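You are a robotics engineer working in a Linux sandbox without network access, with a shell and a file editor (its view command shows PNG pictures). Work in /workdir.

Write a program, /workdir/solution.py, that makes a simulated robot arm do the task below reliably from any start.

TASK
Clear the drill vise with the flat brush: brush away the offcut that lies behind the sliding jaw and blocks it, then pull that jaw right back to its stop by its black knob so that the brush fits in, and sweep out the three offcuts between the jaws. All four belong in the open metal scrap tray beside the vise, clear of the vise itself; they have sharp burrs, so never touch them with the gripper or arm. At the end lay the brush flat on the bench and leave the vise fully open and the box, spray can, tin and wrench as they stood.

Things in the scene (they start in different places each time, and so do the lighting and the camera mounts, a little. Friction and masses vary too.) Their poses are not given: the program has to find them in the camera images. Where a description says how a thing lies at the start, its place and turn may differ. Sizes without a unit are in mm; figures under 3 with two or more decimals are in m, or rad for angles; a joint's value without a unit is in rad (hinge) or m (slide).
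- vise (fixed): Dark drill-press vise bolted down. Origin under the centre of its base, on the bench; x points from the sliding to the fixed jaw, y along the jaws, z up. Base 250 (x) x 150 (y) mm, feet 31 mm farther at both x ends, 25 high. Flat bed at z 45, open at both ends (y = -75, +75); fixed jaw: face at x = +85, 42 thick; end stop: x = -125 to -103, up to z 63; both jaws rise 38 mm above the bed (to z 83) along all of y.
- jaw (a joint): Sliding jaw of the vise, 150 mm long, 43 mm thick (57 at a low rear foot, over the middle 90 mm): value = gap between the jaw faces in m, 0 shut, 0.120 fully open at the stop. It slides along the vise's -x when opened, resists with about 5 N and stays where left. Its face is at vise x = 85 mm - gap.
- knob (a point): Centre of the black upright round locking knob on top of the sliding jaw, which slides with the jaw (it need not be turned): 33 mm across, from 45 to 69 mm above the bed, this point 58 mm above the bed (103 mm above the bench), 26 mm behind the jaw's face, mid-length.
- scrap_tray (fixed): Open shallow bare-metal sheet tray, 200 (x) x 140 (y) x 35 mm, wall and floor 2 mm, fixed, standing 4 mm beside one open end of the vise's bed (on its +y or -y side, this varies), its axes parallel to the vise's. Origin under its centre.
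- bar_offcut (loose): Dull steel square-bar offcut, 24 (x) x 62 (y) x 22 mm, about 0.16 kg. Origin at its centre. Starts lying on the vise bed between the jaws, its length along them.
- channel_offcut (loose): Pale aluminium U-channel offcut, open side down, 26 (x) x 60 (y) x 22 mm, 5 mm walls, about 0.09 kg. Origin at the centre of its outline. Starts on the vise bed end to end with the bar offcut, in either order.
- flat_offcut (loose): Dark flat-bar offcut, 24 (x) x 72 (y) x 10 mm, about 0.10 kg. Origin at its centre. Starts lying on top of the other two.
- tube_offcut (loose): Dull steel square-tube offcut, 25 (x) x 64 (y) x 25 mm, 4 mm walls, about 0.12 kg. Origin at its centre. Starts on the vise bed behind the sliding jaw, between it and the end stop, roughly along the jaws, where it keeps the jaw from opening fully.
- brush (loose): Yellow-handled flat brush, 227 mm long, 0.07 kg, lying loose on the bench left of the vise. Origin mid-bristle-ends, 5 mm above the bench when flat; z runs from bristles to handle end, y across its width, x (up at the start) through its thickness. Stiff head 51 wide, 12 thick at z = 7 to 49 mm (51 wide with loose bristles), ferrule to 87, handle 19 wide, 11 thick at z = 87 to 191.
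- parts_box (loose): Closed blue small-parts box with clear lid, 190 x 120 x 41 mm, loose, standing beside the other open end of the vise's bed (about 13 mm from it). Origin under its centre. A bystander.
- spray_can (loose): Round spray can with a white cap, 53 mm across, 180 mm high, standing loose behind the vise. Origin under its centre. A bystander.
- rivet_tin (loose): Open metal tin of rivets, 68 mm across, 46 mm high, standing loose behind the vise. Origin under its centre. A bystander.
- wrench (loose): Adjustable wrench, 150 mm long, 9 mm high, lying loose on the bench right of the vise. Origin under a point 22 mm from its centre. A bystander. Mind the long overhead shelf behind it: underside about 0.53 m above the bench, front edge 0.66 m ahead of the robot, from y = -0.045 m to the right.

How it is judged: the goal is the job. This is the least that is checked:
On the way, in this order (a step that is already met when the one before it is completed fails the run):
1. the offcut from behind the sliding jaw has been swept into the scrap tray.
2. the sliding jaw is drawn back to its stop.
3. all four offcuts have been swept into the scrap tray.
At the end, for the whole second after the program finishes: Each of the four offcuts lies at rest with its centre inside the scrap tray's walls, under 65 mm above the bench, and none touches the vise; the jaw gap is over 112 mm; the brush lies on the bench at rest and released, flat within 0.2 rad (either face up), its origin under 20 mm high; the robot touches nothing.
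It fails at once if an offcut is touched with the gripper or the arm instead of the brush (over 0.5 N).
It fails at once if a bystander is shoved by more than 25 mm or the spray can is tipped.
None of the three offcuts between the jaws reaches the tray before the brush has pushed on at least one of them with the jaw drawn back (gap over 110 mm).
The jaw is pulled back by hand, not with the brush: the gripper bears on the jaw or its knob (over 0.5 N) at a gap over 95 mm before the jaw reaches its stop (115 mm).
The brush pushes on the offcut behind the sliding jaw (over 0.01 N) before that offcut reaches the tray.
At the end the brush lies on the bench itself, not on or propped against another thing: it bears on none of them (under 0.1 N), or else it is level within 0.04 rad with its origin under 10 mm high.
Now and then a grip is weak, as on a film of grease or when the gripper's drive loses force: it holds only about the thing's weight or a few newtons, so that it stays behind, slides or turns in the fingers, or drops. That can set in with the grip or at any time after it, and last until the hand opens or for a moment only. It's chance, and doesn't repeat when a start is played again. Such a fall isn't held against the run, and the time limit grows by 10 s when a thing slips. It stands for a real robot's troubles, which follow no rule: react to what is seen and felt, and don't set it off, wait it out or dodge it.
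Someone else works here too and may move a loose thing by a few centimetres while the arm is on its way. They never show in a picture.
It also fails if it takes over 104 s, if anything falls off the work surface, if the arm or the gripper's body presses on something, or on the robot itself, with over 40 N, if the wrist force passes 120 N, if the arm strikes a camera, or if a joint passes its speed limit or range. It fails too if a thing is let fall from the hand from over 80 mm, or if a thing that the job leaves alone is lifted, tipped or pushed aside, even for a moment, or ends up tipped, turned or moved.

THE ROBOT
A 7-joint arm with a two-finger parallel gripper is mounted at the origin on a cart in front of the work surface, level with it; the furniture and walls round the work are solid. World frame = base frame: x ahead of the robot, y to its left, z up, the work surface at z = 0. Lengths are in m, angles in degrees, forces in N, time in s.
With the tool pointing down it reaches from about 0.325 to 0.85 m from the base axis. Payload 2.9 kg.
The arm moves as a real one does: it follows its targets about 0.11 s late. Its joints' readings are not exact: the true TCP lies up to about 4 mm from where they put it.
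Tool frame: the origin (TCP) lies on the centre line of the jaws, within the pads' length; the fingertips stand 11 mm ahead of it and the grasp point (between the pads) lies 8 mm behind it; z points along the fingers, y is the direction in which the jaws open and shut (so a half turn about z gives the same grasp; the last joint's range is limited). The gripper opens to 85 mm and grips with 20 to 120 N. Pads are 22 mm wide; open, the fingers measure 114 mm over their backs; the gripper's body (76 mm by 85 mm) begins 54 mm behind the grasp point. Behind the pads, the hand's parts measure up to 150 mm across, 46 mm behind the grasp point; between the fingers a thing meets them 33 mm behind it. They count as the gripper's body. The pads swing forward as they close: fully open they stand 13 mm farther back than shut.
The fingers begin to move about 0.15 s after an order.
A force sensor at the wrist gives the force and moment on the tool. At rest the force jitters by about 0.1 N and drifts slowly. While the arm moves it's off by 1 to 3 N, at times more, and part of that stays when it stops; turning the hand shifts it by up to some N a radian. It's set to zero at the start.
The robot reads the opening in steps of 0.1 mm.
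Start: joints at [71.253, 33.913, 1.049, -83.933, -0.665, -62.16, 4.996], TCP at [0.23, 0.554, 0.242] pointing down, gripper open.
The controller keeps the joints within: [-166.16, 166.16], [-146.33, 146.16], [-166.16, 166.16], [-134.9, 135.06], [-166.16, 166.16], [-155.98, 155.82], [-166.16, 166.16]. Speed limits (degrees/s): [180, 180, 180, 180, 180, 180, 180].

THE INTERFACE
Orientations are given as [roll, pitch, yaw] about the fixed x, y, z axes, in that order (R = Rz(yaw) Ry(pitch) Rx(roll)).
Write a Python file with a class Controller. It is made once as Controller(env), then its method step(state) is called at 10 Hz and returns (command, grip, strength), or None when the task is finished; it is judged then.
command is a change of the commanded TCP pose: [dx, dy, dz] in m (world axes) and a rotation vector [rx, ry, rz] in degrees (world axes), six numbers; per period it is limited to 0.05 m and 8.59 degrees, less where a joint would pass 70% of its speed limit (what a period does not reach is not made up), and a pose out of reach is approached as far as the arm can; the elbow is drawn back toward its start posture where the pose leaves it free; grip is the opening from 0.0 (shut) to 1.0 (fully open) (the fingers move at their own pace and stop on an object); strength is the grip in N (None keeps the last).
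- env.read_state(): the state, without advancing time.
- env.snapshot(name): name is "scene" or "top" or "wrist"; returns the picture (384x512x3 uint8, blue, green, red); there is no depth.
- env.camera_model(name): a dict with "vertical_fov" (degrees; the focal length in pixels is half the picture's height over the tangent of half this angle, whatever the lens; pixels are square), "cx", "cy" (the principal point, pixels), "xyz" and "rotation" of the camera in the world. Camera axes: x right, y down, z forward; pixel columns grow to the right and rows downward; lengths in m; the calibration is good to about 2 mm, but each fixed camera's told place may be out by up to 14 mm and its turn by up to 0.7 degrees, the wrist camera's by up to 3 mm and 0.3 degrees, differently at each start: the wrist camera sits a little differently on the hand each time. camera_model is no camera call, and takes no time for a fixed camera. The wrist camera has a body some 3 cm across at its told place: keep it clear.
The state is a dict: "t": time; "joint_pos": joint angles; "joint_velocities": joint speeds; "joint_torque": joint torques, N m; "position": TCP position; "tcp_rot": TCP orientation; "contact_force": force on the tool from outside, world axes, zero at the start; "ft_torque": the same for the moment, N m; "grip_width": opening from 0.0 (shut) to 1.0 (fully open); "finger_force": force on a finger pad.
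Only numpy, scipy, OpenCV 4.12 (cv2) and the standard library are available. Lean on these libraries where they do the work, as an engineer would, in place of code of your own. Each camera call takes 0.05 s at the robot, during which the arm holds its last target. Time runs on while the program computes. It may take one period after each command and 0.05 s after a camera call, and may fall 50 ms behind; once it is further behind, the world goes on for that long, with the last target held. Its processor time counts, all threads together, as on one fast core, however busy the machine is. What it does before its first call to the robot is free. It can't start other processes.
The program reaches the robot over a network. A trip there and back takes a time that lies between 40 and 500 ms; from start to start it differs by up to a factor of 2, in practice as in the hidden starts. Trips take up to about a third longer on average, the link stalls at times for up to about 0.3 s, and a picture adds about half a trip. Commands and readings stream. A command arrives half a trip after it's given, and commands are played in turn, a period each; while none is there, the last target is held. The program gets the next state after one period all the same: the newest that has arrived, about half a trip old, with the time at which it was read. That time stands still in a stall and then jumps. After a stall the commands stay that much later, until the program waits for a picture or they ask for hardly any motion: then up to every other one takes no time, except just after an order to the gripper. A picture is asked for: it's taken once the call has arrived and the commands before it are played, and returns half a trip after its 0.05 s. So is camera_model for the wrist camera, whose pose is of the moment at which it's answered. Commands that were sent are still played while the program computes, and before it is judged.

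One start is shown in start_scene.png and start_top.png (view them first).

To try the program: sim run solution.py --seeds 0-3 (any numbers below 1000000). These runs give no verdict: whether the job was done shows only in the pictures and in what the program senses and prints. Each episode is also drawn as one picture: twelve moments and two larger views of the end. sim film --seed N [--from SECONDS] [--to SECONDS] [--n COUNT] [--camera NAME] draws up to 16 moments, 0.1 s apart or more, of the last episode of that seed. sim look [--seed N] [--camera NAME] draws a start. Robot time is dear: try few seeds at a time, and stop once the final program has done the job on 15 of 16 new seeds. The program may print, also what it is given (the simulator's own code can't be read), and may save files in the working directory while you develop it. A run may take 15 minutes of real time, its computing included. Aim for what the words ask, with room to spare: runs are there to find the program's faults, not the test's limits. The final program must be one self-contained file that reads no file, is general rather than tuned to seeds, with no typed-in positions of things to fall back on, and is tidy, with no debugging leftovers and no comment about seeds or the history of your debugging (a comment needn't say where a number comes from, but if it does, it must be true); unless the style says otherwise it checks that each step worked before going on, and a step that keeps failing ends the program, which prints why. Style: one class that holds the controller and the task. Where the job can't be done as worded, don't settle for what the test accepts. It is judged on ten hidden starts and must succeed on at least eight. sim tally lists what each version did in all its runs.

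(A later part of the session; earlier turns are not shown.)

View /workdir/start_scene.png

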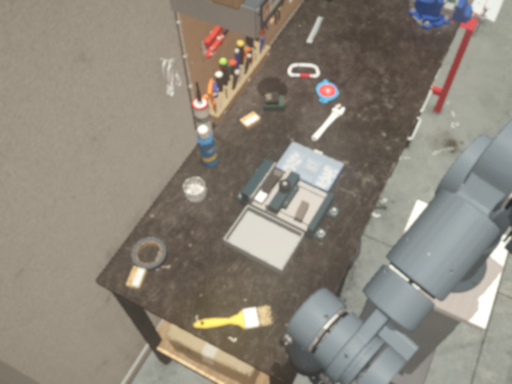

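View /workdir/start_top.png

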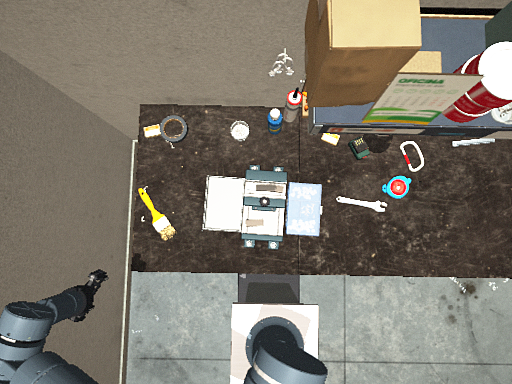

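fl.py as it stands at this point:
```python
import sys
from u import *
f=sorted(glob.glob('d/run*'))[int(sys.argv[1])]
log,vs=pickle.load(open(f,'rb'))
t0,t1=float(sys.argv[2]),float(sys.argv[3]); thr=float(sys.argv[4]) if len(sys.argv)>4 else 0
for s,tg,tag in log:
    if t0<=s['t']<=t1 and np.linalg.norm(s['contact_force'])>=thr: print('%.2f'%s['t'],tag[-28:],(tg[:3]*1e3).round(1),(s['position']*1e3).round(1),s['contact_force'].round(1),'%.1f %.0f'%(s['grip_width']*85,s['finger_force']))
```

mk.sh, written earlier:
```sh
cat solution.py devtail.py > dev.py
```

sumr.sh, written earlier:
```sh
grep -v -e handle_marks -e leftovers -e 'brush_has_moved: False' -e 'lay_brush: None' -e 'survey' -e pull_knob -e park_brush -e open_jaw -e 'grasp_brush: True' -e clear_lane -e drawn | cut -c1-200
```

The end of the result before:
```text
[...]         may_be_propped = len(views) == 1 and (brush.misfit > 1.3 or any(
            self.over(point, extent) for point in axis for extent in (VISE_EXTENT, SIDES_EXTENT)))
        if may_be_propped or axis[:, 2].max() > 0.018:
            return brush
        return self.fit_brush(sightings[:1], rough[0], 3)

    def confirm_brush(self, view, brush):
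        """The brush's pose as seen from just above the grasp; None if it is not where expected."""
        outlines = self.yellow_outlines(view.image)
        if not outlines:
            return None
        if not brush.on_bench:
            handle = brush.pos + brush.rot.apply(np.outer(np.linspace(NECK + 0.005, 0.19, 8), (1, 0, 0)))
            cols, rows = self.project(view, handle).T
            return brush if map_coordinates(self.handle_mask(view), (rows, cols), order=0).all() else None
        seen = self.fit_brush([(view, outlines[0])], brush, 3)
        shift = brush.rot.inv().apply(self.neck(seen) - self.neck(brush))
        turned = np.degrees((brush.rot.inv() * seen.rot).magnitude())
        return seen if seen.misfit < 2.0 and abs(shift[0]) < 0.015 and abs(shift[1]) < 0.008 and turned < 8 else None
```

```bash
cd /workdir && cat -n solution.py
```

```bash
cd /workdir && python3 fl.py -1 43.5 46.8; cat mk.sh sumr.sh; cat devtail.py; sim tally | tail -30
```

```text
     1	"""Clear the drill vise with the flat brush.
     2	
     3	The top camera finds the vise and the brush roughly, the wrist camera measures
     4	them and checks each step, and the wrist force sensor finds how high the brush
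     5	is over the vise. The task is a generator that yields one command per period.
     6	
     7	A hand pose is (x, y, z, yaw, tilt): the tool points down, its camera side
     8	faces `yaw`, and a positive `tilt` leans the wrist away from the camera side.
     9	The brush model has x along the handle from the bristle ends and z through its
    10	thickness. Lengths are in m and angles in degrees unless marked otherwise.
    11	"""
    12	from types import SimpleNamespace
    13	
    14	import cv2
    15	import numpy as np
    16	from scipy.ndimage import map_coordinates
    17	from scipy.optimize import least_squares
    18	from scipy.spatial.transform import Rotation
    19	
    20	cv2.setNumThreads(1)
    21	
    22	MM = 0.001
    23	PERIOD = 0.1
    24	UP = np.array([0.0, 0.0, 1.0, 0.0, 0.0])
    25	
    26	# Arm and gripper
    27	START_TCP = (0.23, 0.554, 0.242)
    28	WRIST_LENGTH = 0.348            # from the TCP back to the wrist's bending joint
    29	WRIST_RADII = (0.35, 0.79)      # usable distances of that joint from the base axis
    30	TURN_SPEED = 80.0
    31	FULL_OPENING = 0.085
    32	PAD_HALF_WIDTH = 0.011
    33	PAD_AHEAD = 0.009               # fingertips ahead of the TCP at the opening used for the brush
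    34	
    35	# Vise, in its own frame
    36	BED_Z, JAW_Z, KNOB_Z = 0.045, 0.083, 0.103
    37	BED_END, FIXED_FACE, STOP_FACE = 0.075, 0.085, -0.103
    38	JAW_THICKNESS, JAW_FOOT, KNOB_BEHIND, FULL_GAP = 0.043, 0.057, 0.026, 0.120
    39	VISE_EXTENT = (0.156, 0.075)    # half sizes of the vise with its feet
    40	SIDES_EXTENT = (0.105, 0.219)   # half sizes of the strip that the tray and the box cover
    41	
    42	# Brush, in the model frame
    43	BRUSH_LENGTH, BRUSH_HALF_WIDTH, BRUSH_HALF_THICKNESS = 0.227, 0.0255, 0.0055
    44	NECK = 0.132                            # where the handle is gripped
    45	HEAD_EDGE = (0.007, 0.001, -0.005)      # middle of the stiff head's lower edge
    46	HANDLE_OUTLINE_MM = [(83, 27), (87, 27), (102, 14.3), (128, 7.7), (160, 11.3), (195, 12.6),
    47	                     (224, 6.5), (227, 0), (224, -5.7), (195, -12.6), (160, -11.9),
    48	                     (129, -7.1), (103, -16.8), (90, -26.7), (86, -26.7)]
    49	GRASP_LEAN = 22.0                       # the hand leans this far towards the handle's end
    50	BRUSH_OPENING, BRUSH_GRIP = 0.038, 90.0
    51	SLIP_PIXELS = (14, 6, 20)               # change in the handle's marks that counts as a slip
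    52	
    53	
    54	class Controller:
    55	    """Controller and task."""
    56	
    57	    def __init__(self, env):
    58	        self.env = env
    59	        self.state = None
    60	        self.target = None          # last commanded hand pose
    61	        self.start = None           # hand pose that leaves the top camera a free view
    62	        self.opening = FULL_OPENING
    63	        self.strength = None
    64	        self.mount = None           # wrist camera in the tool frame
    65	        self.vise = None            # origin, yaw, gap and tray side
    66	        self.brush = None           # best guess of where the loose brush lies, or None
    67	        self.home = None            # where the brush was first picked up
    68	        self.laid_down = False      # whether it has just been put back there
    69	        self.held = None            # the brush in the tool frame while it is gripped
    70	        self.handle_field = self.outline_distance_field()
    71	        self.program = self.run()
    72	
    73	    def step(self, state):
    74	        self.state = state
    75	        if self.held is not None and not self.dropped():
    76	            self.held.last_place = np.array(state["position"])
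    77	        return next(self.program, None)
    78	
    79	    # ------------------------------------------------------------------ task
    80	
    81	    def run(self):
    82	        self.start = self.target = np.r_[START_TCP, self.hand_pose()[3:]]
    83	        try:
    84	            yield from self.survey()
    85	            yield from self.clear_lane(rear=True)
    86	            yield from self.open_jaw()
    87	            yield from self.clear_lane(rear=False)
    88	            print("Done: the bed is clear, the vise is open and the brush lies on the bench.")
    89	        except RuntimeError as reason:
    90	            print(f"Stopped: {reason}.")
    91	
    92	    def survey(self):
    93	        """Find the brush roughly and the vise exactly."""
    94	        top = self.photograph("top")
    95	        self.brush = self.find_brush(top)
    96	        self.vise = self.find_vise(top, self.point_seen(top), np.arange(-32, 33, 4), reach=0.18)
    97	        side = self.tray_side(top)
    98	        yield from self.move(self.vise_viewpoint())
    99	        view = yield from self.look()
   100	        self.vise = self.find_vise(view, self.vise.origin, self.vise.yaw + np.arange(-4.5, 5, 1.5), reach=0.045)
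   101	        self.vise.side = side
   102	        self.vise = self.measure_vise(view)
   103	
   104	    def clear_lane(self, rear):
   105	        """Sweep the bed behind the sliding jaw, or between the jaws, and put the brush down."""
   106	        low, high = self.lane_limits(rear)
   107	        left = [(low + high) / 2 if rear else high]
   108	        strokes = 0
   109	        for _ in range(8):
   110	            if self.held is None:
   111	                yield from self.pick_brush()
   112	            if self.held.height_error is not None or (yield from self.feel_vise()):
   113	                swept = yield from self.sweep(max(left), low, high, clearance=0.002 if strokes else 0.003)
   114	                if swept or self.grip_holds():
   115	                    left = yield from self.inspect(rear)
   116	                    strokes += 1
   117	                if swept and left and self.dropped():
   118	                    # What was seen on the bed may only be the fallen brush.
   119	                    yield from self.park_brush()
   120	                    left = yield from self.inspect(rear)
   121	                    if not left:
   122	                        return
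   123	            if not left or strokes == 4:
   124	                break
   125	            if self.held is not None and not self.grip_holds():
   126	                yield from self.lay_brush()
   127	        yield from self.park_brush()
   128	        if left:
   129	            raise RuntimeError("an offcut stays " + ("behind the sliding jaw" if rear else "between the jaws"))
   130	
   131	    def lane_limits(self, rear):
   132	        """Range of vise x that is free for the brush."""
   133	        face = FIXED_FACE - self.vise.gap
   134	        return (STOP_FACE, face - JAW_FOOT) if rear else (face, FIXED_FACE)
   135	
   136	    def open_jaw(self):
   137	        """Pull the sliding jaw to its stop by the knob."""
   138	        pulls = 0
   139	        while True:
   140	            self.opening = FULL_OPENING
   141	            yield from self.move(self.raised(0.17), self.vise_viewpoint())
   142	            self.vise = self.measure_vise((yield from self.look()))
   143	            if self.vise.gap > FULL_GAP - 0.003:
   144	                return
   145	            if pulls == 4:
   146	                raise RuntimeError(f"the jaw stays at a gap of {self.vise.gap / MM:.0f} mm")
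   147	            yield from self.pull_knob()
   148	            pulls += 1
   149	
   150	    def pull_knob(self):
   151	        def knob_pose(gap):
   152	            knob = self.on_vise(FIXED_FACE - gap - KNOB_BEHIND, 0, KNOB_Z)
   153	            return np.r_[knob, self.vise.yaw, self.lean_from_shelf()]
   154	
   155	        self.opening = 0.06
   156	        yield from self.move(knob_pose(self.vise.gap) + 0.035 * UP)
   157	        if not (yield from self.move(knob_pose(self.vise.gap), speed=0.1, limit=15)):
   158	            return
   159	        yield from self.grip(0.0, 30)
   160	        ease = 0.002 * UP       # the arm would otherwise bear down on the knob as it draws in
   161	        if (yield from self.move(knob_pose(max(self.vise.gap, FULL_GAP - 0.004)) + ease, speed=0.08, limit=45)):
   162	            yield from self.move(knob_pose(FULL_GAP + 0.006) + ease, speed=0.015, limit=15)
   163	        yield from self.wait(2)
   164	        yield from self.grip(0.06)
   165	
   166	    # -------------------------------------------------------- brush handling
   167	
   168	    def pick_brush(self):
   169	        """Get the brush into the hand in a grasp fit for sweeping."""
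   170	        for _ in range(8):
   171	            brush = self.home if self.laid_down else (yield from self.locate_brush())
   172	            if (yield from self.grasp_brush(brush)) and brush.on_bench and self.held.lean > GRASP_LEAN - 1:
   173	                return
   174	            yield from self.lay_brush()
   175	        raise RuntimeError("the brush cannot be picked up")
   176	
   177	    def park_brush(self):
   178	        """Leave the brush lying flat on the bench."""
   179	        for _ in range(4):
   180	            yield from self.lay_brush()
   181	            if self.laid_down:
   182	                yield from self.move(self.target + 0.09 * UP)
   183	                brush = self.measure_brush([(yield from self.look())])
   184	                if brush is not None and brush.on_bench:
   185	                    return
   186	            brush = yield from self.locate_brush()
   187	            if brush.on_bench:
   188	                return
   189	            yield from self.grasp_brush(brush)
   190	        raise RuntimeError("the brush does not come to lie flat on the bench")
   191	
   192	    def locate_brush(self):
   193	        """Measure the pose of the loose brush, wherever it lies."""
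   194	        if self.target[2] < 0.09:
   195	            yield from self.move(self.target + 0.06 * UP)
   196	        self.opening, self.laid_down = FULL_OPENING, False
   197	        for _ in range(4):
   198	            if self.brush is None:
   199	                yield from self.move(self.raised(0.24), self.start)
   200	                self.brush = self.find_brush(self.photograph("top"))
   201	                if self.brush is None:
   202	                    raise RuntimeError("the brush is not in the top picture")
   203	            viewpoint = self.brush_viewpoint(self.brush)
   204	            yield from self.travel(viewpoint)
   205	            views = [(yield from self.look())]
   206	            self.brush = self.measure_brush(views)
   207	            if self.brush is not None and not self.brush.on_bench:
   208	                sideways = 0.07 if self.brush.pos[1] > viewpoint[1] or viewpoint[1] < 0.15 else -0.07
   209	                yield from self.move(viewpoint + (0, sideways, 0, 0, 0))
   210	                views.append((yield from self.look()))
   211	                self.brush = self.measure_brush(views)
   212	            if self.brush is not None and self.brush.misfit < 1.8:
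   213	                return self.brush
   214	        raise RuntimeError("the brush cannot be measured")
   215	
   216	    def grasp_brush(self, brush):
   217	        """Grip the brush at its neck and lift it a little. True if it came along unchanged."""
   218	        x, y, _ = self.to_vise(self.neck(brush))
   219	        if x > FIXED_FACE + 0.025 and abs(y) < SIDES_EXTENT[1]:
   220	            raise RuntimeError("the brush lies among the things behind the vise, out of safe reach")
   221	        self.opening, self.laid_down = BRUSH_OPENING, False
   222	        lack, away = self.lack_of_room(brush)
   223	        sidestep = np.r_[away * np.clip(lack - 0.008, 0.0, 0.0065), 0, 0]
   224	        hover = self.grasp_pose(brush) + sidestep + 0.016 * UP
   225	        if brush.on_bench and lack == 0:
   226	            yield from self.travel(hover)
   227	        else:
   228	            yield from self.travel(hover + 0.035 * UP)
   229	            yield from self.wait(3)
   230	            if not (yield from self.lower(hover)):
   231	                return False
   232	        brush = self.confirm_brush((yield from self.look()), brush)
   233	        if brush is None:
   234	            return False
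   235	        if self.home is None:
   236	            self.home = SimpleNamespace(pos=brush.pos + 1.5 * lack * away, rot=brush.rot, on_bench=True)
   237	        grasp = self.grasp_pose(brush, -hover[4])
   238	        yield from self.lower(grasp + sidestep + (0.002 if brush.on_bench else 0.005) * UP)
   239	        yield from self.grip(0.0, BRUSH_GRIP)
   240	        marks = self.handle_marks((yield from self.look(at_rest=False)))
   241	        hand = self.hand_pose()
   242	        to_tool = self.hand_rotation(hand).inv()
   243	        self.held = SimpleNamespace(
   244	            pos=to_tool.apply(brush.pos + sidestep[:3] - hand[:3]), rot=to_tool * brush.rot,
   245	            lean=-grasp[4] - brush.rot.as_euler("ZYX", degrees=True)[1],
   246	            release_height=hand[2] - grasp[2] + (0.001 if brush.on_bench else 0.008),
   247	            marks=marks, height_error=None, slipped=False, last_place=hand[:3])
   248	        lifted = yield from self.move(self.target + 0.05 * UP, watch=True)
   249	        yield from self.wait(1)
   250	        yield from self.look(at_rest=False)
   251	        return lifted and self.grip_holds()
   252	
   253	    def lay_brush(self):
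   254	        """Put the brush, if held, back where it first lay. The bench levels one that has turned."""
   255	        if self.held is None:
   256	            return
   257	        place = self.grasp_pose(self.home, np.clip(self.held.lean, -GRASP_LEAN, GRASP_LEAN))
   258	        place[2] += self.held.release_height
   259	        hover = 0.02 if self.grip_holds() else 0.05
   260	        if np.linalg.norm(place[:2] - self.target[:2]) < 0.02:
   261	            hover = np.clip(self.target[2] - place[2], 0.0, hover)
   262	        if not self.dropped():
   263	            yield from self.travel(place + hover * UP)
   264	        if self.dropped():
   265	            rot = self.turn(self.target[3])
   266	            self.brush = SimpleNamespace(pos=self.held.last_place - rot.apply((NECK, 0, 0)), rot=rot)
   267	            self.held = None
   268	            return
   269	        yield from self.move(place, speed=0.05, limit=25)
   270	        yield from self.wait(1)
   271	        self.brush, self.held, self.laid_down = self.home, None, True
   272	        yield from self.grip(BRUSH_OPENING)
   273	
   274	    def dropped(self):
   275	        return self.held is not None and self.state["grip_width"] * FULL_OPENING < 0.008
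   276	
   277	    def grip_holds(self):
   278	        """False if the brush has been dropped or seen to shift, or while the fingers' force is weak."""
< truncated lines 279-608 >
...1) | (abs(x - 0.012) < 0.016))
   609	        bright = (abs(x) < 0.098) & (abs(y) < 0.208) & ~painted
   610	        template = np.dstack([painted, 0.5 * bright]).astype(np.float32)
   611	        grey = cv2.cvtColor(view.image, cv2.COLOR_BGR2GRAY).astype(np.float32)
   612	        features = np.dstack([self.paint(view.image), np.minimum(grey / 250, 0.7)])
   613	        margin = int(reach / step)
   614	        xs, ys = (np.arange(-half - margin, half + margin + 1) * step for half in halves)
   615	        matches = []
   616	        for yaw in yaws:
   617	            plan = self.plan_view(view, features, np.r_[centre[:2], JAW_Z - 0.005], yaw, xs, ys)
   618	            _, score, _, (col, row) = cv2.minMaxLoc(cv2.matchTemplate(plan, template, cv2.TM_CCOEFF_NORMED))
   619	            matches.append((score, float(yaw), (row - margin) * step, (col - margin) * step))
   620	        score, yaw, *shift = max(matches)
   621	        if score < 0.35:
   622	            raise RuntimeError("the vise is not in the picture")
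   623	        return SimpleNamespace(origin=np.r_[centre[:2], 0] + self.turn(yaw).apply((*shift, 0)), yaw=yaw)
   624	
   625	    def tray_side(self, view):
   626	        """+1 if the tray is at the vise's +y end, else -1: the other end has the blue box."""
   627	        def blueness(side):
   628	            grid = np.linspace(-0.04, 0.04, 12)
   629	            patch = self.plan_view(view, view.image, self.on_vise(0, side * 0.15, 0.04), self.vise.yaw, grid, grid)
   630	            return patch[..., 0].mean() - patch[..., 2].mean()
   631	        return min((1, -1), key=blueness)
   632	
   633	    @staticmethod
   634	    def vise_edges(side):
   635	        """Points on the vise's visible edges.
   636	
   637	        Columns: place (3), direction in which the picture's value rises (3),
   638	        1 if it slides with the jaw, 1 if that value is paint and not brightness.
   639	        """
   640	        lines_mm = [((90, -68, 83), (90, 68, 83), (-1, 0), 0, 0),                       # fixed jaw's plate
   641	                    ((126.5, -30, 82), (126.5, 30, 82), (-1, 0), 0, 1),                 # fixed jaw's back
   642	                    ((-103, -68, 45), (-103, 68, 45), (1, 0), 0, 0),                    # foot of the end stop
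   643	                    ((-100, -side * 75, 45), (80, -side * 75, 45), (0, side), 0, 0),    # bed's end at the box
   644	                    ((-100, side * 100, 35), (-100, side * 210, 35), (1, 0), 0, 0),     # tray's rim
   645	                    ((100, side * 100, 35), (100, side * 210, 35), (-1, 0), 0, 0),
   646	                    ((-90, side * 219, 35), (90, side * 219, 35), (0, -side), 0, 0)]
   647	        for end in (1, -1):
   648	            lines_mm += [((95, end * 74.5, 82), (122, end * 74.5, 82), (0, -end), 0, 1),    # jaws' ends
   649	                         ((47, end * 74.5, 82), (72, end * 74.5, 82), (0, -end), 1, 1),
   650	                         ((75, end * 28, 83), (75, end * 68, 83), (1, 0), 1, 0)]            # sliding jaw's plate
   651	        return np.array([(*point * MM, *rise, 0, slides, painted) for a, b, rise, slides, painted in lines_mm
   652	                         for point in np.linspace(a, b, 14)])
   653	
   654	    def fit_vise(self, view, gap):
   655	        """Fit (x, y, z, yaw in rad, gap) to the edges in a wrist picture; also the share of edges matched."""
   656	        paint = self.paint(view.image)
   657	        grey = np.log(cv2.cvtColor(view.image, cv2.COLOR_BGR2GRAY).astype(np.float32) + 10)
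   658	        edges = self.vise_edges(self.vise.side)
   659	        fit = np.r_[self.vise.origin, np.radians(self.vise.yaw), gap]
   660	
   661	        def pixels(p, nudge=0.0):
   662	            local = edges[:, :3] + nudge * edges[:, 3:6] - np.outer(edges[:, 6], (p[4], 0, 0))
   663	            return self.project(view, self.turn(np.degrees(p[3])).apply(local) + p[:3])
   664	
   665	        for reach in (8, 5, 3):
   666	            points = pixels(fit)
   667	            normals = pixels(fit, MM) - points
   668	            normals /= np.linalg.norm(normals, axis=1, keepdims=True)
   669	            offsets = np.arange(-reach - 1, reach + 1.1, 0.25)
   670	            samples = (points[:, None] + offsets[:, None] * normals[:, None]).T[::-1]
   671	            profiles = np.where(edges[:, 7], map_coordinates(paint, samples, order=1, mode="nearest"),
   672	                                map_coordinates(grey, samples, order=1, mode="nearest"))
   673	            rise = profiles[8:] - profiles[:-8]
   674	            found = points + offsets[4:-4][rise.argmax(axis=0), None] * normals
   675	            seen = rise.max(axis=0) > 0.25
   676	
   677	            def misfit(p):
   678	                return np.r_[((pixels(p) - found) * normals).sum(axis=1)[seen], p[2] / 0.002, (p[4] - gap) / 0.01]
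   679	
   680	            result = least_squares(misfit, fit, loss="cauchy", f_scale=reach / 4, x_scale=MM, max_nfev=12)
   681	            fit = result.x
   682	        return fit, np.count_nonzero(abs(result.fun) < 1.5) / len(edges)
   683	
   684	    def measure_vise(self, view):
   685	        """The vise's pose and gap from a wrist picture with nothing in the way."""
   686	        gaps = np.arange(0.02, FULL_GAP + JAW_THICKNESS + 0.004, MM)
   687	        band = self.plan_view(view, self.paint(view.image), self.on_vise(0, 0, JAW_Z), self.vise.yaw,
   688	                              FIXED_FACE - gaps, np.r_[-68:-50:2, 52:70:2] * MM).mean(axis=1)
   689	        jaw_profile = np.r_[[-1.0] * 10, [1.0] * 33]        # bare plate, then paint, in steps of 1 mm
   690	        fit, matched = self.fit_vise(view, gaps[np.correlate(band, jaw_profile, "valid").argmax()])
   691	        if matched < 0.4:
   692	            raise RuntimeError("the vise's edges do not fit the wrist picture")
   693	        return SimpleNamespace(origin=np.r_[fit[:2], 0], yaw=np.degrees(fit[3]), gap=fit[4], side=self.vise.side)
   694	
   695	    def leftovers(self, view, rear):
   696	        """Vise x of each patch of offcut that lies on the lane or reaches back to the bed's end."""
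   697	        fit, matched = self.fit_vise(view, self.vise.gap)
   698	        if matched < 0.25:
   699	            fit = np.r_[self.vise.origin, np.radians(self.vise.yaw)]
   700	        xs, ys = np.arange(-130, 131) * MM, np.arange(-100, 121) * MM
   701	        plan = self.plan_view(view, view.image, fit[:3] + (0, 0, BED_Z), np.degrees(fit[3]), xs, self.vise.side * ys)
   702	        blue, green, red = cv2.split(cv2.GaussianBlur(plan.astype(np.float32), (0, 0), 1.2) + 5)
   703	        warmth = np.log(red / blue)
   704	        low, high = self.lane_limits(rear)
   705	        lane = ((xs > low + 0.003) & (xs < high - 0.002))[:, None] & (ys > -BED_END + 0.003)
   706	        if not self.dropped():
   707	            lane &= cv2.dilate((warmth > 0.5).astype(np.uint8), np.ones((15, 15), np.uint8)) == 0
   708	        bed = lane & (ys < BED_END - 0.003)
   709	
   710	        def patches(mask):
   711	            mask = cv2.morphologyEx((mask & lane).astype(np.uint8), cv2.MORPH_OPEN, np.ones((9, 9), np.uint8))
   712	            return [c[:, 0] for c in cv2.findContours(mask, cv2.RETR_EXTERNAL, cv2.CHAIN_APPROX_NONE)[0]]
   713	
   714	        # Steel is warmer in colour than the bed, in light and in shadow alike.
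   715	        warmer = cv2.morphologyEx(np.maximum(warmth, np.median(warmth[bed]) - 0.01), cv2.MORPH_TOPHAT,
   716	                                  np.ones((45, 81), np.uint8))
   717	        found = [patch for patch in patches(warmer > (0.055 if rear else 0.035))
   718	                 if ys[patch[:, 0].min()] < BED_END + 0.0015]
   719	        if not rear:
   720	            # Aluminium is brighter or bluer than the bed, and of about an offcut's size.
   721	            bright = green / np.percentile(green[bed], 80)
   722	            bluer = warmth < np.median(warmth[bed]) - 0.025
   723	            found += [patch for patch in patches(((bright > 1.08) | (bluer & (bright > 0.9))) & bed)
   724	                      if 300 < cv2.contourArea(patch) < 2800]
   725	        return [xs[0] + patch[:, 1].mean() * MM for patch in found]
   726	
   727	    # ------------------------------------------------------- seeing the brush
   728	
   729	    @staticmethod
   730	    def outline_distance_field():
   731	        """Signed distance to the handle's outline in mm, on a 1 mm grid from (40, -70) mm."""
   732	        outline = np.float32(HANDLE_OUTLINE_MM)
   733	        return np.array([[-cv2.pointPolygonTest(outline, (x, y), True) for y in range(-70, 71)]
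   734	                         for x in range(40, 281)])
   735	
   736	    @staticmethod
   737	    def yellow_outlines(image):
   738	        """Outlines of the yellow patches in a picture, largest first."""
   739	        blue, green, red = cv2.split(image.astype(np.int16))
   740	        mask = (green - blue > 65) & (blue < 0.55 * green) & (green > 0.7 * red) & (red > 0.9 * green)
   741	        contours, _ = cv2.findContours(mask.astype(np.uint8), cv2.RETR_EXTERNAL, cv2.CHAIN_APPROX_NONE)
   742	        return sorted((c[:, 0] for c in contours if cv2.contourArea(c) > 60), key=cv2.contourArea, reverse=True)
   743	
   744	    def handle_mask(self, view):
   745	        mask = np.zeros(view.image.shape[:2], np.uint8)
   746	        return cv2.fillPoly(mask, self.yellow_outlines(view.image)[:1], 1)
   747	
   748	    def handle_marks(self, view):
   749	        """Pixel rows of the held handle's end and of its ferrule, and the column of its end."""
   750	        rows, cols = np.nonzero(self.handle_mask(view))
   751	        if rows.size == 0:
   752	            return np.full(3, -1000.0)
   753	        return np.array([rows[0], rows[-1], cols[rows < rows[0] + 30].mean()])
   754	
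   755	    def find_brush(self, view, height=BRUSH_HALF_THICKNESS):
   756	        """Rough pose, and outline in the picture, of a brush lying level at this height; or None."""
   757	        for outline in self.yellow_outlines(view.image):
   758	            rays = self.rays(view, outline)
   759	            points = view.pos + rays * (height - view.pos[2]) / rays[:, 2:]
   760	            middle = points.mean(axis=0)
   761	            axes = np.linalg.svd(points - middle, full_matrices=False)[2]
   762	            along, across = axes[:2] @ (points - middle).T
   763	            if not (0.09 < np.ptp(along) < 0.23 and 0.025 < np.ptp(across) < 0.09):
   764	                continue
   765	            widths = np.ptp(across[along < along.min() + 0.03]), np.ptp(across[along > along.max() - 0.03])
   766	            if max(widths) < 1.25 * min(widths):
   767	                continue
   768	            axis = axes[0] if widths[0] > widths[1] else -axes[0]
   769	            centre = middle + axes[0] * (along.min() + along.max()) / 2
   770	            return SimpleNamespace(pos=centre - 0.156 * axis, outline=outline,
   771	                                   rot=self.turn(np.degrees(np.arctan2(axis[1], axis[0]))))
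   772	        return None
   773	
   774	    def fit_brush(self, sightings, guess, freedoms):
   775	        """Fit the handle to (view, outline) pairs.
   776	
   777	        The first `freedoms` of the neck's x, y, heading, z, pitch and roll are
   778	        fitted; the others are those of a brush flat on the bench.
   779	        """
   780	        def pose(p):
   781	            x, y, yaw, z, pitch, roll = np.r_[p, flat[freedoms:]]
   782	            rot = Rotation.from_euler("ZYX", (yaw, pitch, roll), degrees=True)
   783	            return np.array([x, y, z]) * MM - rot.apply((NECK, 0, 0)), rot
   784	
   785	        def distances_mm(p):
   786	            pos, rot = pose(p)
   787	            parts = []
   788	            for eye, rays in bundles:
   789	                eye, rays = rot.inv().apply(eye - pos), rot.inv().apply(rays)
   790	                points = (eye - rays * eye[2] / rays[:, 2:])[:, :2] / MM
   791	                parts.append(map_coordinates(self.handle_field, (points - (40, -70)).T, order=1, mode="nearest"))
   792	            return np.concatenate(parts)
   793	
   794	        bundles = [(view.pos, self.rays(view, outline[::3])) for view, outline in sightings]
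   795	        flat = (0, 0, 0, BRUSH_HALF_THICKNESS / MM, 0, 0)
   796	        x, y, z = self.neck(guess) / MM
   797	        start = (x, y, self.hand_yaw(guess), z, 0.0, 0.0)
   798	        result = least_squares(distances_mm, start[:freedoms], loss="soft_l1", max_nfev=25)
   799	        pos, rot = pose(result.x)
   800	        return SimpleNamespace(pos=pos, rot=rot, misfit=np.abs(result.fun).mean(), on_bench=freedoms == 3)
   801	
   802	    def measure_brush(self, views):
   803	        """The brush's pose, or None if unseen. One picture serves if it is on the bench; otherwise two."""
   804	        rough = [self.find_brush(view) for view in views]
   805	        if any(brush is None for brush in rough):
   806	            return None
   807	        sightings = [(view, brush.outline) for view, brush in zip(views, rough)]
   808	        if len(views) == 1:
   809	            brush = self.fit_brush(sightings, rough[0], 4)
   810	        else:
   811	            guesses = [rough[0], self.find_brush(views[0], 0.08) or rough[0]]
   812	            brush = min((self.fit_brush(sightings, guess, 6) for guess in guesses), key=lambda fit: fit.misfit)
   813	        axis = brush.pos + brush.rot.apply(np.outer(np.linspace(0.02, BRUSH_LENGTH, 6), (1, 0, 0)))
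   814	        may_be_propped = len(views) == 1 and (brush.misfit > 1.3 or any(
   815	            self.over(point, extent) for point in axis for extent in (VISE_EXTENT, SIDES_EXTENT)))
   816	        if may_be_propped or axis[:, 2].max() > 0.018:
   817	            return brush
   818	        return self.fit_brush(sightings[:1], rough[0], 3)
   819	
   820	    def confirm_brush(self, view, brush):
   821	        """The brush's pose as seen from just above the grasp; None if it is not where expected."""
   822	        outlines = self.yellow_outlines(view.image)
   823	        if not outlines:
   824	            return None
   825	        if not brush.on_bench:
   826	            handle = brush.pos + brush.rot.apply(np.outer(np.linspace(NECK + 0.005, 0.19, 8), (1, 0, 0)))
   827	            cols, rows = self.project(view, handle).T
   828	            return brush if map_coordinates(self.handle_mask(view), (rows, cols), order=0).all() else None
   829	        seen = self.fit_brush([(view, outlines[0])], brush, 3)
   830	        shift = brush.rot.inv().apply(self.neck(seen) - self.neck(brush))
   831	        turned = np.degrees((brush.rot.inv() * seen.rot).magnitude())
   832	        return seen if seen.misfit < 2.0 and abs(shift[0]) < 0.015 and abs(shift[1]) < 0.008 and turned < 8 else None
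```

```text
43.51 clear_lane/feel_vise/move [415.1  29.5 249.9] [432.8 113.8 236.9] [-0.9  0.5 -1.2] 15.8 88
43.60 clear_lane/feel_vise/move [412.8  21.2 238.9] [426.5  93.5 243. ] [-0.5  2.2 -1.1] 15.8 88
43.70 clear_lane/feel_vise/move [412.   18.4 226.4] [420.3  71.2 248.4] [-0.  -0.3 -0.6] 15.8 88
43.79 clear_lane/feel_vise/move [412.   18.4 218.4] [415.5  51.6 250.3] [ 0.2  0.5 -0.6] 15.8 88
43.91 clear_lane/feel_vise/move [412.   18.4 215.7] [411.6  31.4 246.3] [ 0.2 -0.8  0.4] 15.8 88
44.00 clear_lane/feel_vise [412.   18.4 215.7] [410.   23.2 237.6] [-0.1 -1.3 -0.9] 15.8 88
44.08 clear_lane/feel_vise [412.   18.4 215.7] [409.7  21.6 229.4] [ 0.2 -0.9 -0.6] 15.8 88
44.21 clear_lane/feel_vise [412.   18.4 215.7] [412.9  22.2 219.3] [ 0.4  0.3 -1.1] 15.8 88
44.30 clear_lane/feel_vise [412.   18.4 215.7] [412.3  20.5 217.2] [ 0.3 -0.2 -0.6] 15.8 88
44.41 clear_lane/feel_vise [412.   18.4 215.7] [411.6  18.9 215.2] [ 0.5 -0.3 -0.9] 15.8 88
44.51 clear_lane/feel_vise [412.   18.4 215.7] [411.3  18.3 214. ] [ 0.1 -0.  -1.1] 15.8 88
44.57 clear_lane/feel_vise [412.   18.4 215.7] [411.6  18.2 214.3] [ 0.2  0.  -0.5] 15.8 88
44.70 clear_lane/feel_vise [412.   18.4 215.7] [412.5  18.5 215.4] [ 0.2 -0.2 -0.6] 15.8 88
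44.77 clear_lane/feel_vise [412.   18.4 215.7] [412.8  18.6 215.6] [ 0.4  0.1 -0.7] 15.8 88
44.91 clear_lane/feel_vise [412.   18.4 215.7] [413.2  18.8 215.4] [ 0.3  0.1 -0.8] 15.8 88
44.99 clear_lane/feel_vise [412.   18.4 215.7] [413.4  18.9 215.2] [ 0.1 -0.1 -0.7] 15.8 88
45.10 clear_lane/feel_vise [412.   18.4 215.7] [413.7  19.  214.9] [ 0.2 -0.1 -0.5] 15.8 88
45.20 clear_lane/feel_vise [412.   18.4 215.7] [414.   19.2 214.8] [ 0.2 -0.2 -0.7] 15.8 88
45.28 clear_lane/feel_vise [412.   18.4 215.7] [413.5  19.  215.1] [ 0.4  0.2 -0.7] 15.8 88
45.40 clear_lane/feel_vise [412.   18.4 215.7] [412.8  18.7 215.6] [ 0.2 -0.  -0.7] 15.8 88
45.50 clear_lane/lay_brush/move [412.   18.4 218.4] [412.7  18.6 215.7] [ 0.1 -0.1 -0.9] 15.8 88
45.92 clear_lane/lay_brush/move [412.8  21.2 223.2] [412.4  18.5 216.1] [ 0.4 -0.  -1. ] 16.1 74
46.04 clear_lane/lay_brush/move [415.1  29.5 229.4] [412.4  18.5 216.1] [ 0.5 -0.  -0.8] 15.5 90
46.12 clear_lane/lay_brush/move [419.7  46.2 231. ] [412.3  18.5 216.4] [ 0.2  0.4 -1.1] 15.5 90
46.22 clear_lane/lay_brush/move [425.8  68.4 228.7] [412.3  18.9 219.1] [ 0.4 -0.1 -0.9] 15.5 90
46.33 clear_lane/lay_brush/move [432.7  93.4 223.1] [412.8  20.7 225.8] [ 1.1 -0.1 -0.9] 15.5 90
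46.43 clear_lane/lay_brush/move [439.6 118.4 217.5] [413.6  29.3 232.9] [-0.2 -0.9  0.2] 15.5 90
46.52 clear_lane/lay_brush/move [446.5 143.4 211.9] [418.7  44.5 233.8] [-0.1 -0.7  0.2] 15.5 90
46.62 clear_lane/lay_brush/move [453.4 168.4 206.2] [424.1  63.6 231.1] [ 0.3 -0.   1.3] 15.5 90
46.74 clear_lane/lay_brush/move [460.3 193.4 200.6] [432.5  94.4 224.8] [ 0.6 -1.3  0.1] 15.5 90
cat solution.py devtail.py > dev.py
grep -v -e handle_marks -e leftovers -e 'confirm_brush: pos' -e 'lay_brush: None' -e 'survey' -e pull_knob -e park_brush -e open_jaw -e 'grasp_brush: True' -e clear_lane -e drawn | cut -c1-200


import pickle, time, functools, inspect as _insp, copy
np.set_printoptions(precision=4, suppress=True, linewidth=170)
_B = Controller
class Controller(_B):
    def __init__(s, env):
        s._log=[]; s._views=[]; s._tag=[]
        super().__init__(env)
    def step(s, st):
        r = super().step(st)
        s._log.append((st, s.target, '/'.join(s._tag)))
        if r is None:
            pickle.dump((s._log, s._views), open('d/run_%d_%03d.pkl' % (int(time.time()), int(s.vise.origin[0]*1000) if s.vise else 0), 'wb'))
        return r
    def photograph(s, name):
        v = super().photograph(name)
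        s._views.append(dict(name=name, view=v, tag='/'.join(s._tag), state=s.state, vise=copy.copy(s.vise), held=copy.copy(s.held), mount=s.mount, target=s.target))
        return v
def _fmt(r):
    if isinstance(r, SimpleNamespace):
        return ' '.join('%s=%s' % (k, v.as_euler('ZYX', degrees=True).round(1) if isinstance(v, Rotation) else (np.round(np.asarray(v,float),4) if np.size(v)<8 and not isinstance(v,(str,SimpleNamespace,type(None))) else '..')) for k, v in vars(r).items())
    return str(r)[:150]
def _wrap(n, loud):
    f = getattr(_B, n, None)
    if f is None: return
    def after(s, t0, r):
        if n in ('feel_vise',) and s.held: r = (r, s.held.height_error)
        if n == 'pick_brush': r = (r, round(s.state['grip_width']*85,1))
        if loud or r is False: print('%5.1f-%5.1f %s%s: %s' % (t0, s.state['t'], ' '*len(s._tag), n, _fmt(r)))
    if _insp.isgeneratorfunction(f):
        def g(s, *a, **k):
            t0 = s.state['t']; s._tag.append(n)
            r = yield from f(s, *a, **k)
            s._tag.pop(); after(s, t0, r); return r
    else:
        def g(s, *a, **k):
            t0 = s.state['t']; r = f(s, *a, **k); after(s, t0, r); return r
    setattr(Controller, n, g)
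for _n in 'survey clear_lane open_jaw pick_brush lay_brush feel_vise sweep inspect measure_vise measure_brush handle_marks leftovers grasp_brush confirm_brush park_brush pull_knob'.split(): _wrap(_n, True)
for _n in 'move feel grip'.split(): _wrap(_n, False)
versions 1-4: 5 runs
version 5, dev2.py: 4 runs, on seeds 11,17,24,57; peak wrist force 2 N, highest fall 0 mm, largest shift of a thing to be left alone 1 mm
version 6, dev2.py: 2 runs, on seeds 24,57; peak wrist force 60 N, highest fall 67 mm, largest shift of a thing to be left alone 259 mm
version 7, dev2.py: 3 runs, on seeds 11,17,24; peak wrist force 69 N, highest fall 11 mm, largest shift of a thing to be left alone 1 mm
version 8, dev.py: 4 runs, on seeds 43,50,60-61; peak wrist force 33 N, highest fall 13 mm, largest shift of a thing to be left alone 1 mm
version 9, i1.py: 1 runs, on seeds 2; peak wrist force 30 N, highest fall 29 mm, largest shift of a thing to be left alone 1 mm
version 10, i2.py: 1 runs, on seeds 4; peak wrist force 87 N, highest fall 41 mm, largest shift of a thing to be left alone 1 mm
version 11, i3.py: 1 runs, on seeds 5; peak wrist force 31 N, highest fall 75 mm, largest shift of a thing to be left alone 1 mm
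version 12, i1.py: 1 runs, on seeds 6; peak wrist force 63 N, highest fall 34 mm, largest shift of a thing to be left alone 2 mm
version 13, i2.py: 1 runs, on seeds 7; peak wrist force 30 N, highest fall 14 mm, largest shift of a thing to be left alone 1 mm
version 14, i3.py: 1 runs, on seeds 8; peak wrist force 120 N, highest fall 85 mm, largest shift of a thing to be left alone 1 mm
version 15, i3.py: 1 runs, on seeds 8; peak wrist force 30 N, highest fall 86 mm, largest shift of a thing to be left alone 1 mm
version 16, dev.py: 2 runs, on seeds 29,52; peak wrist force 43 N, highest fall 11 mm, largest shift of a thing to be left alone 1 mm
The program as it stands hasn't run.
```

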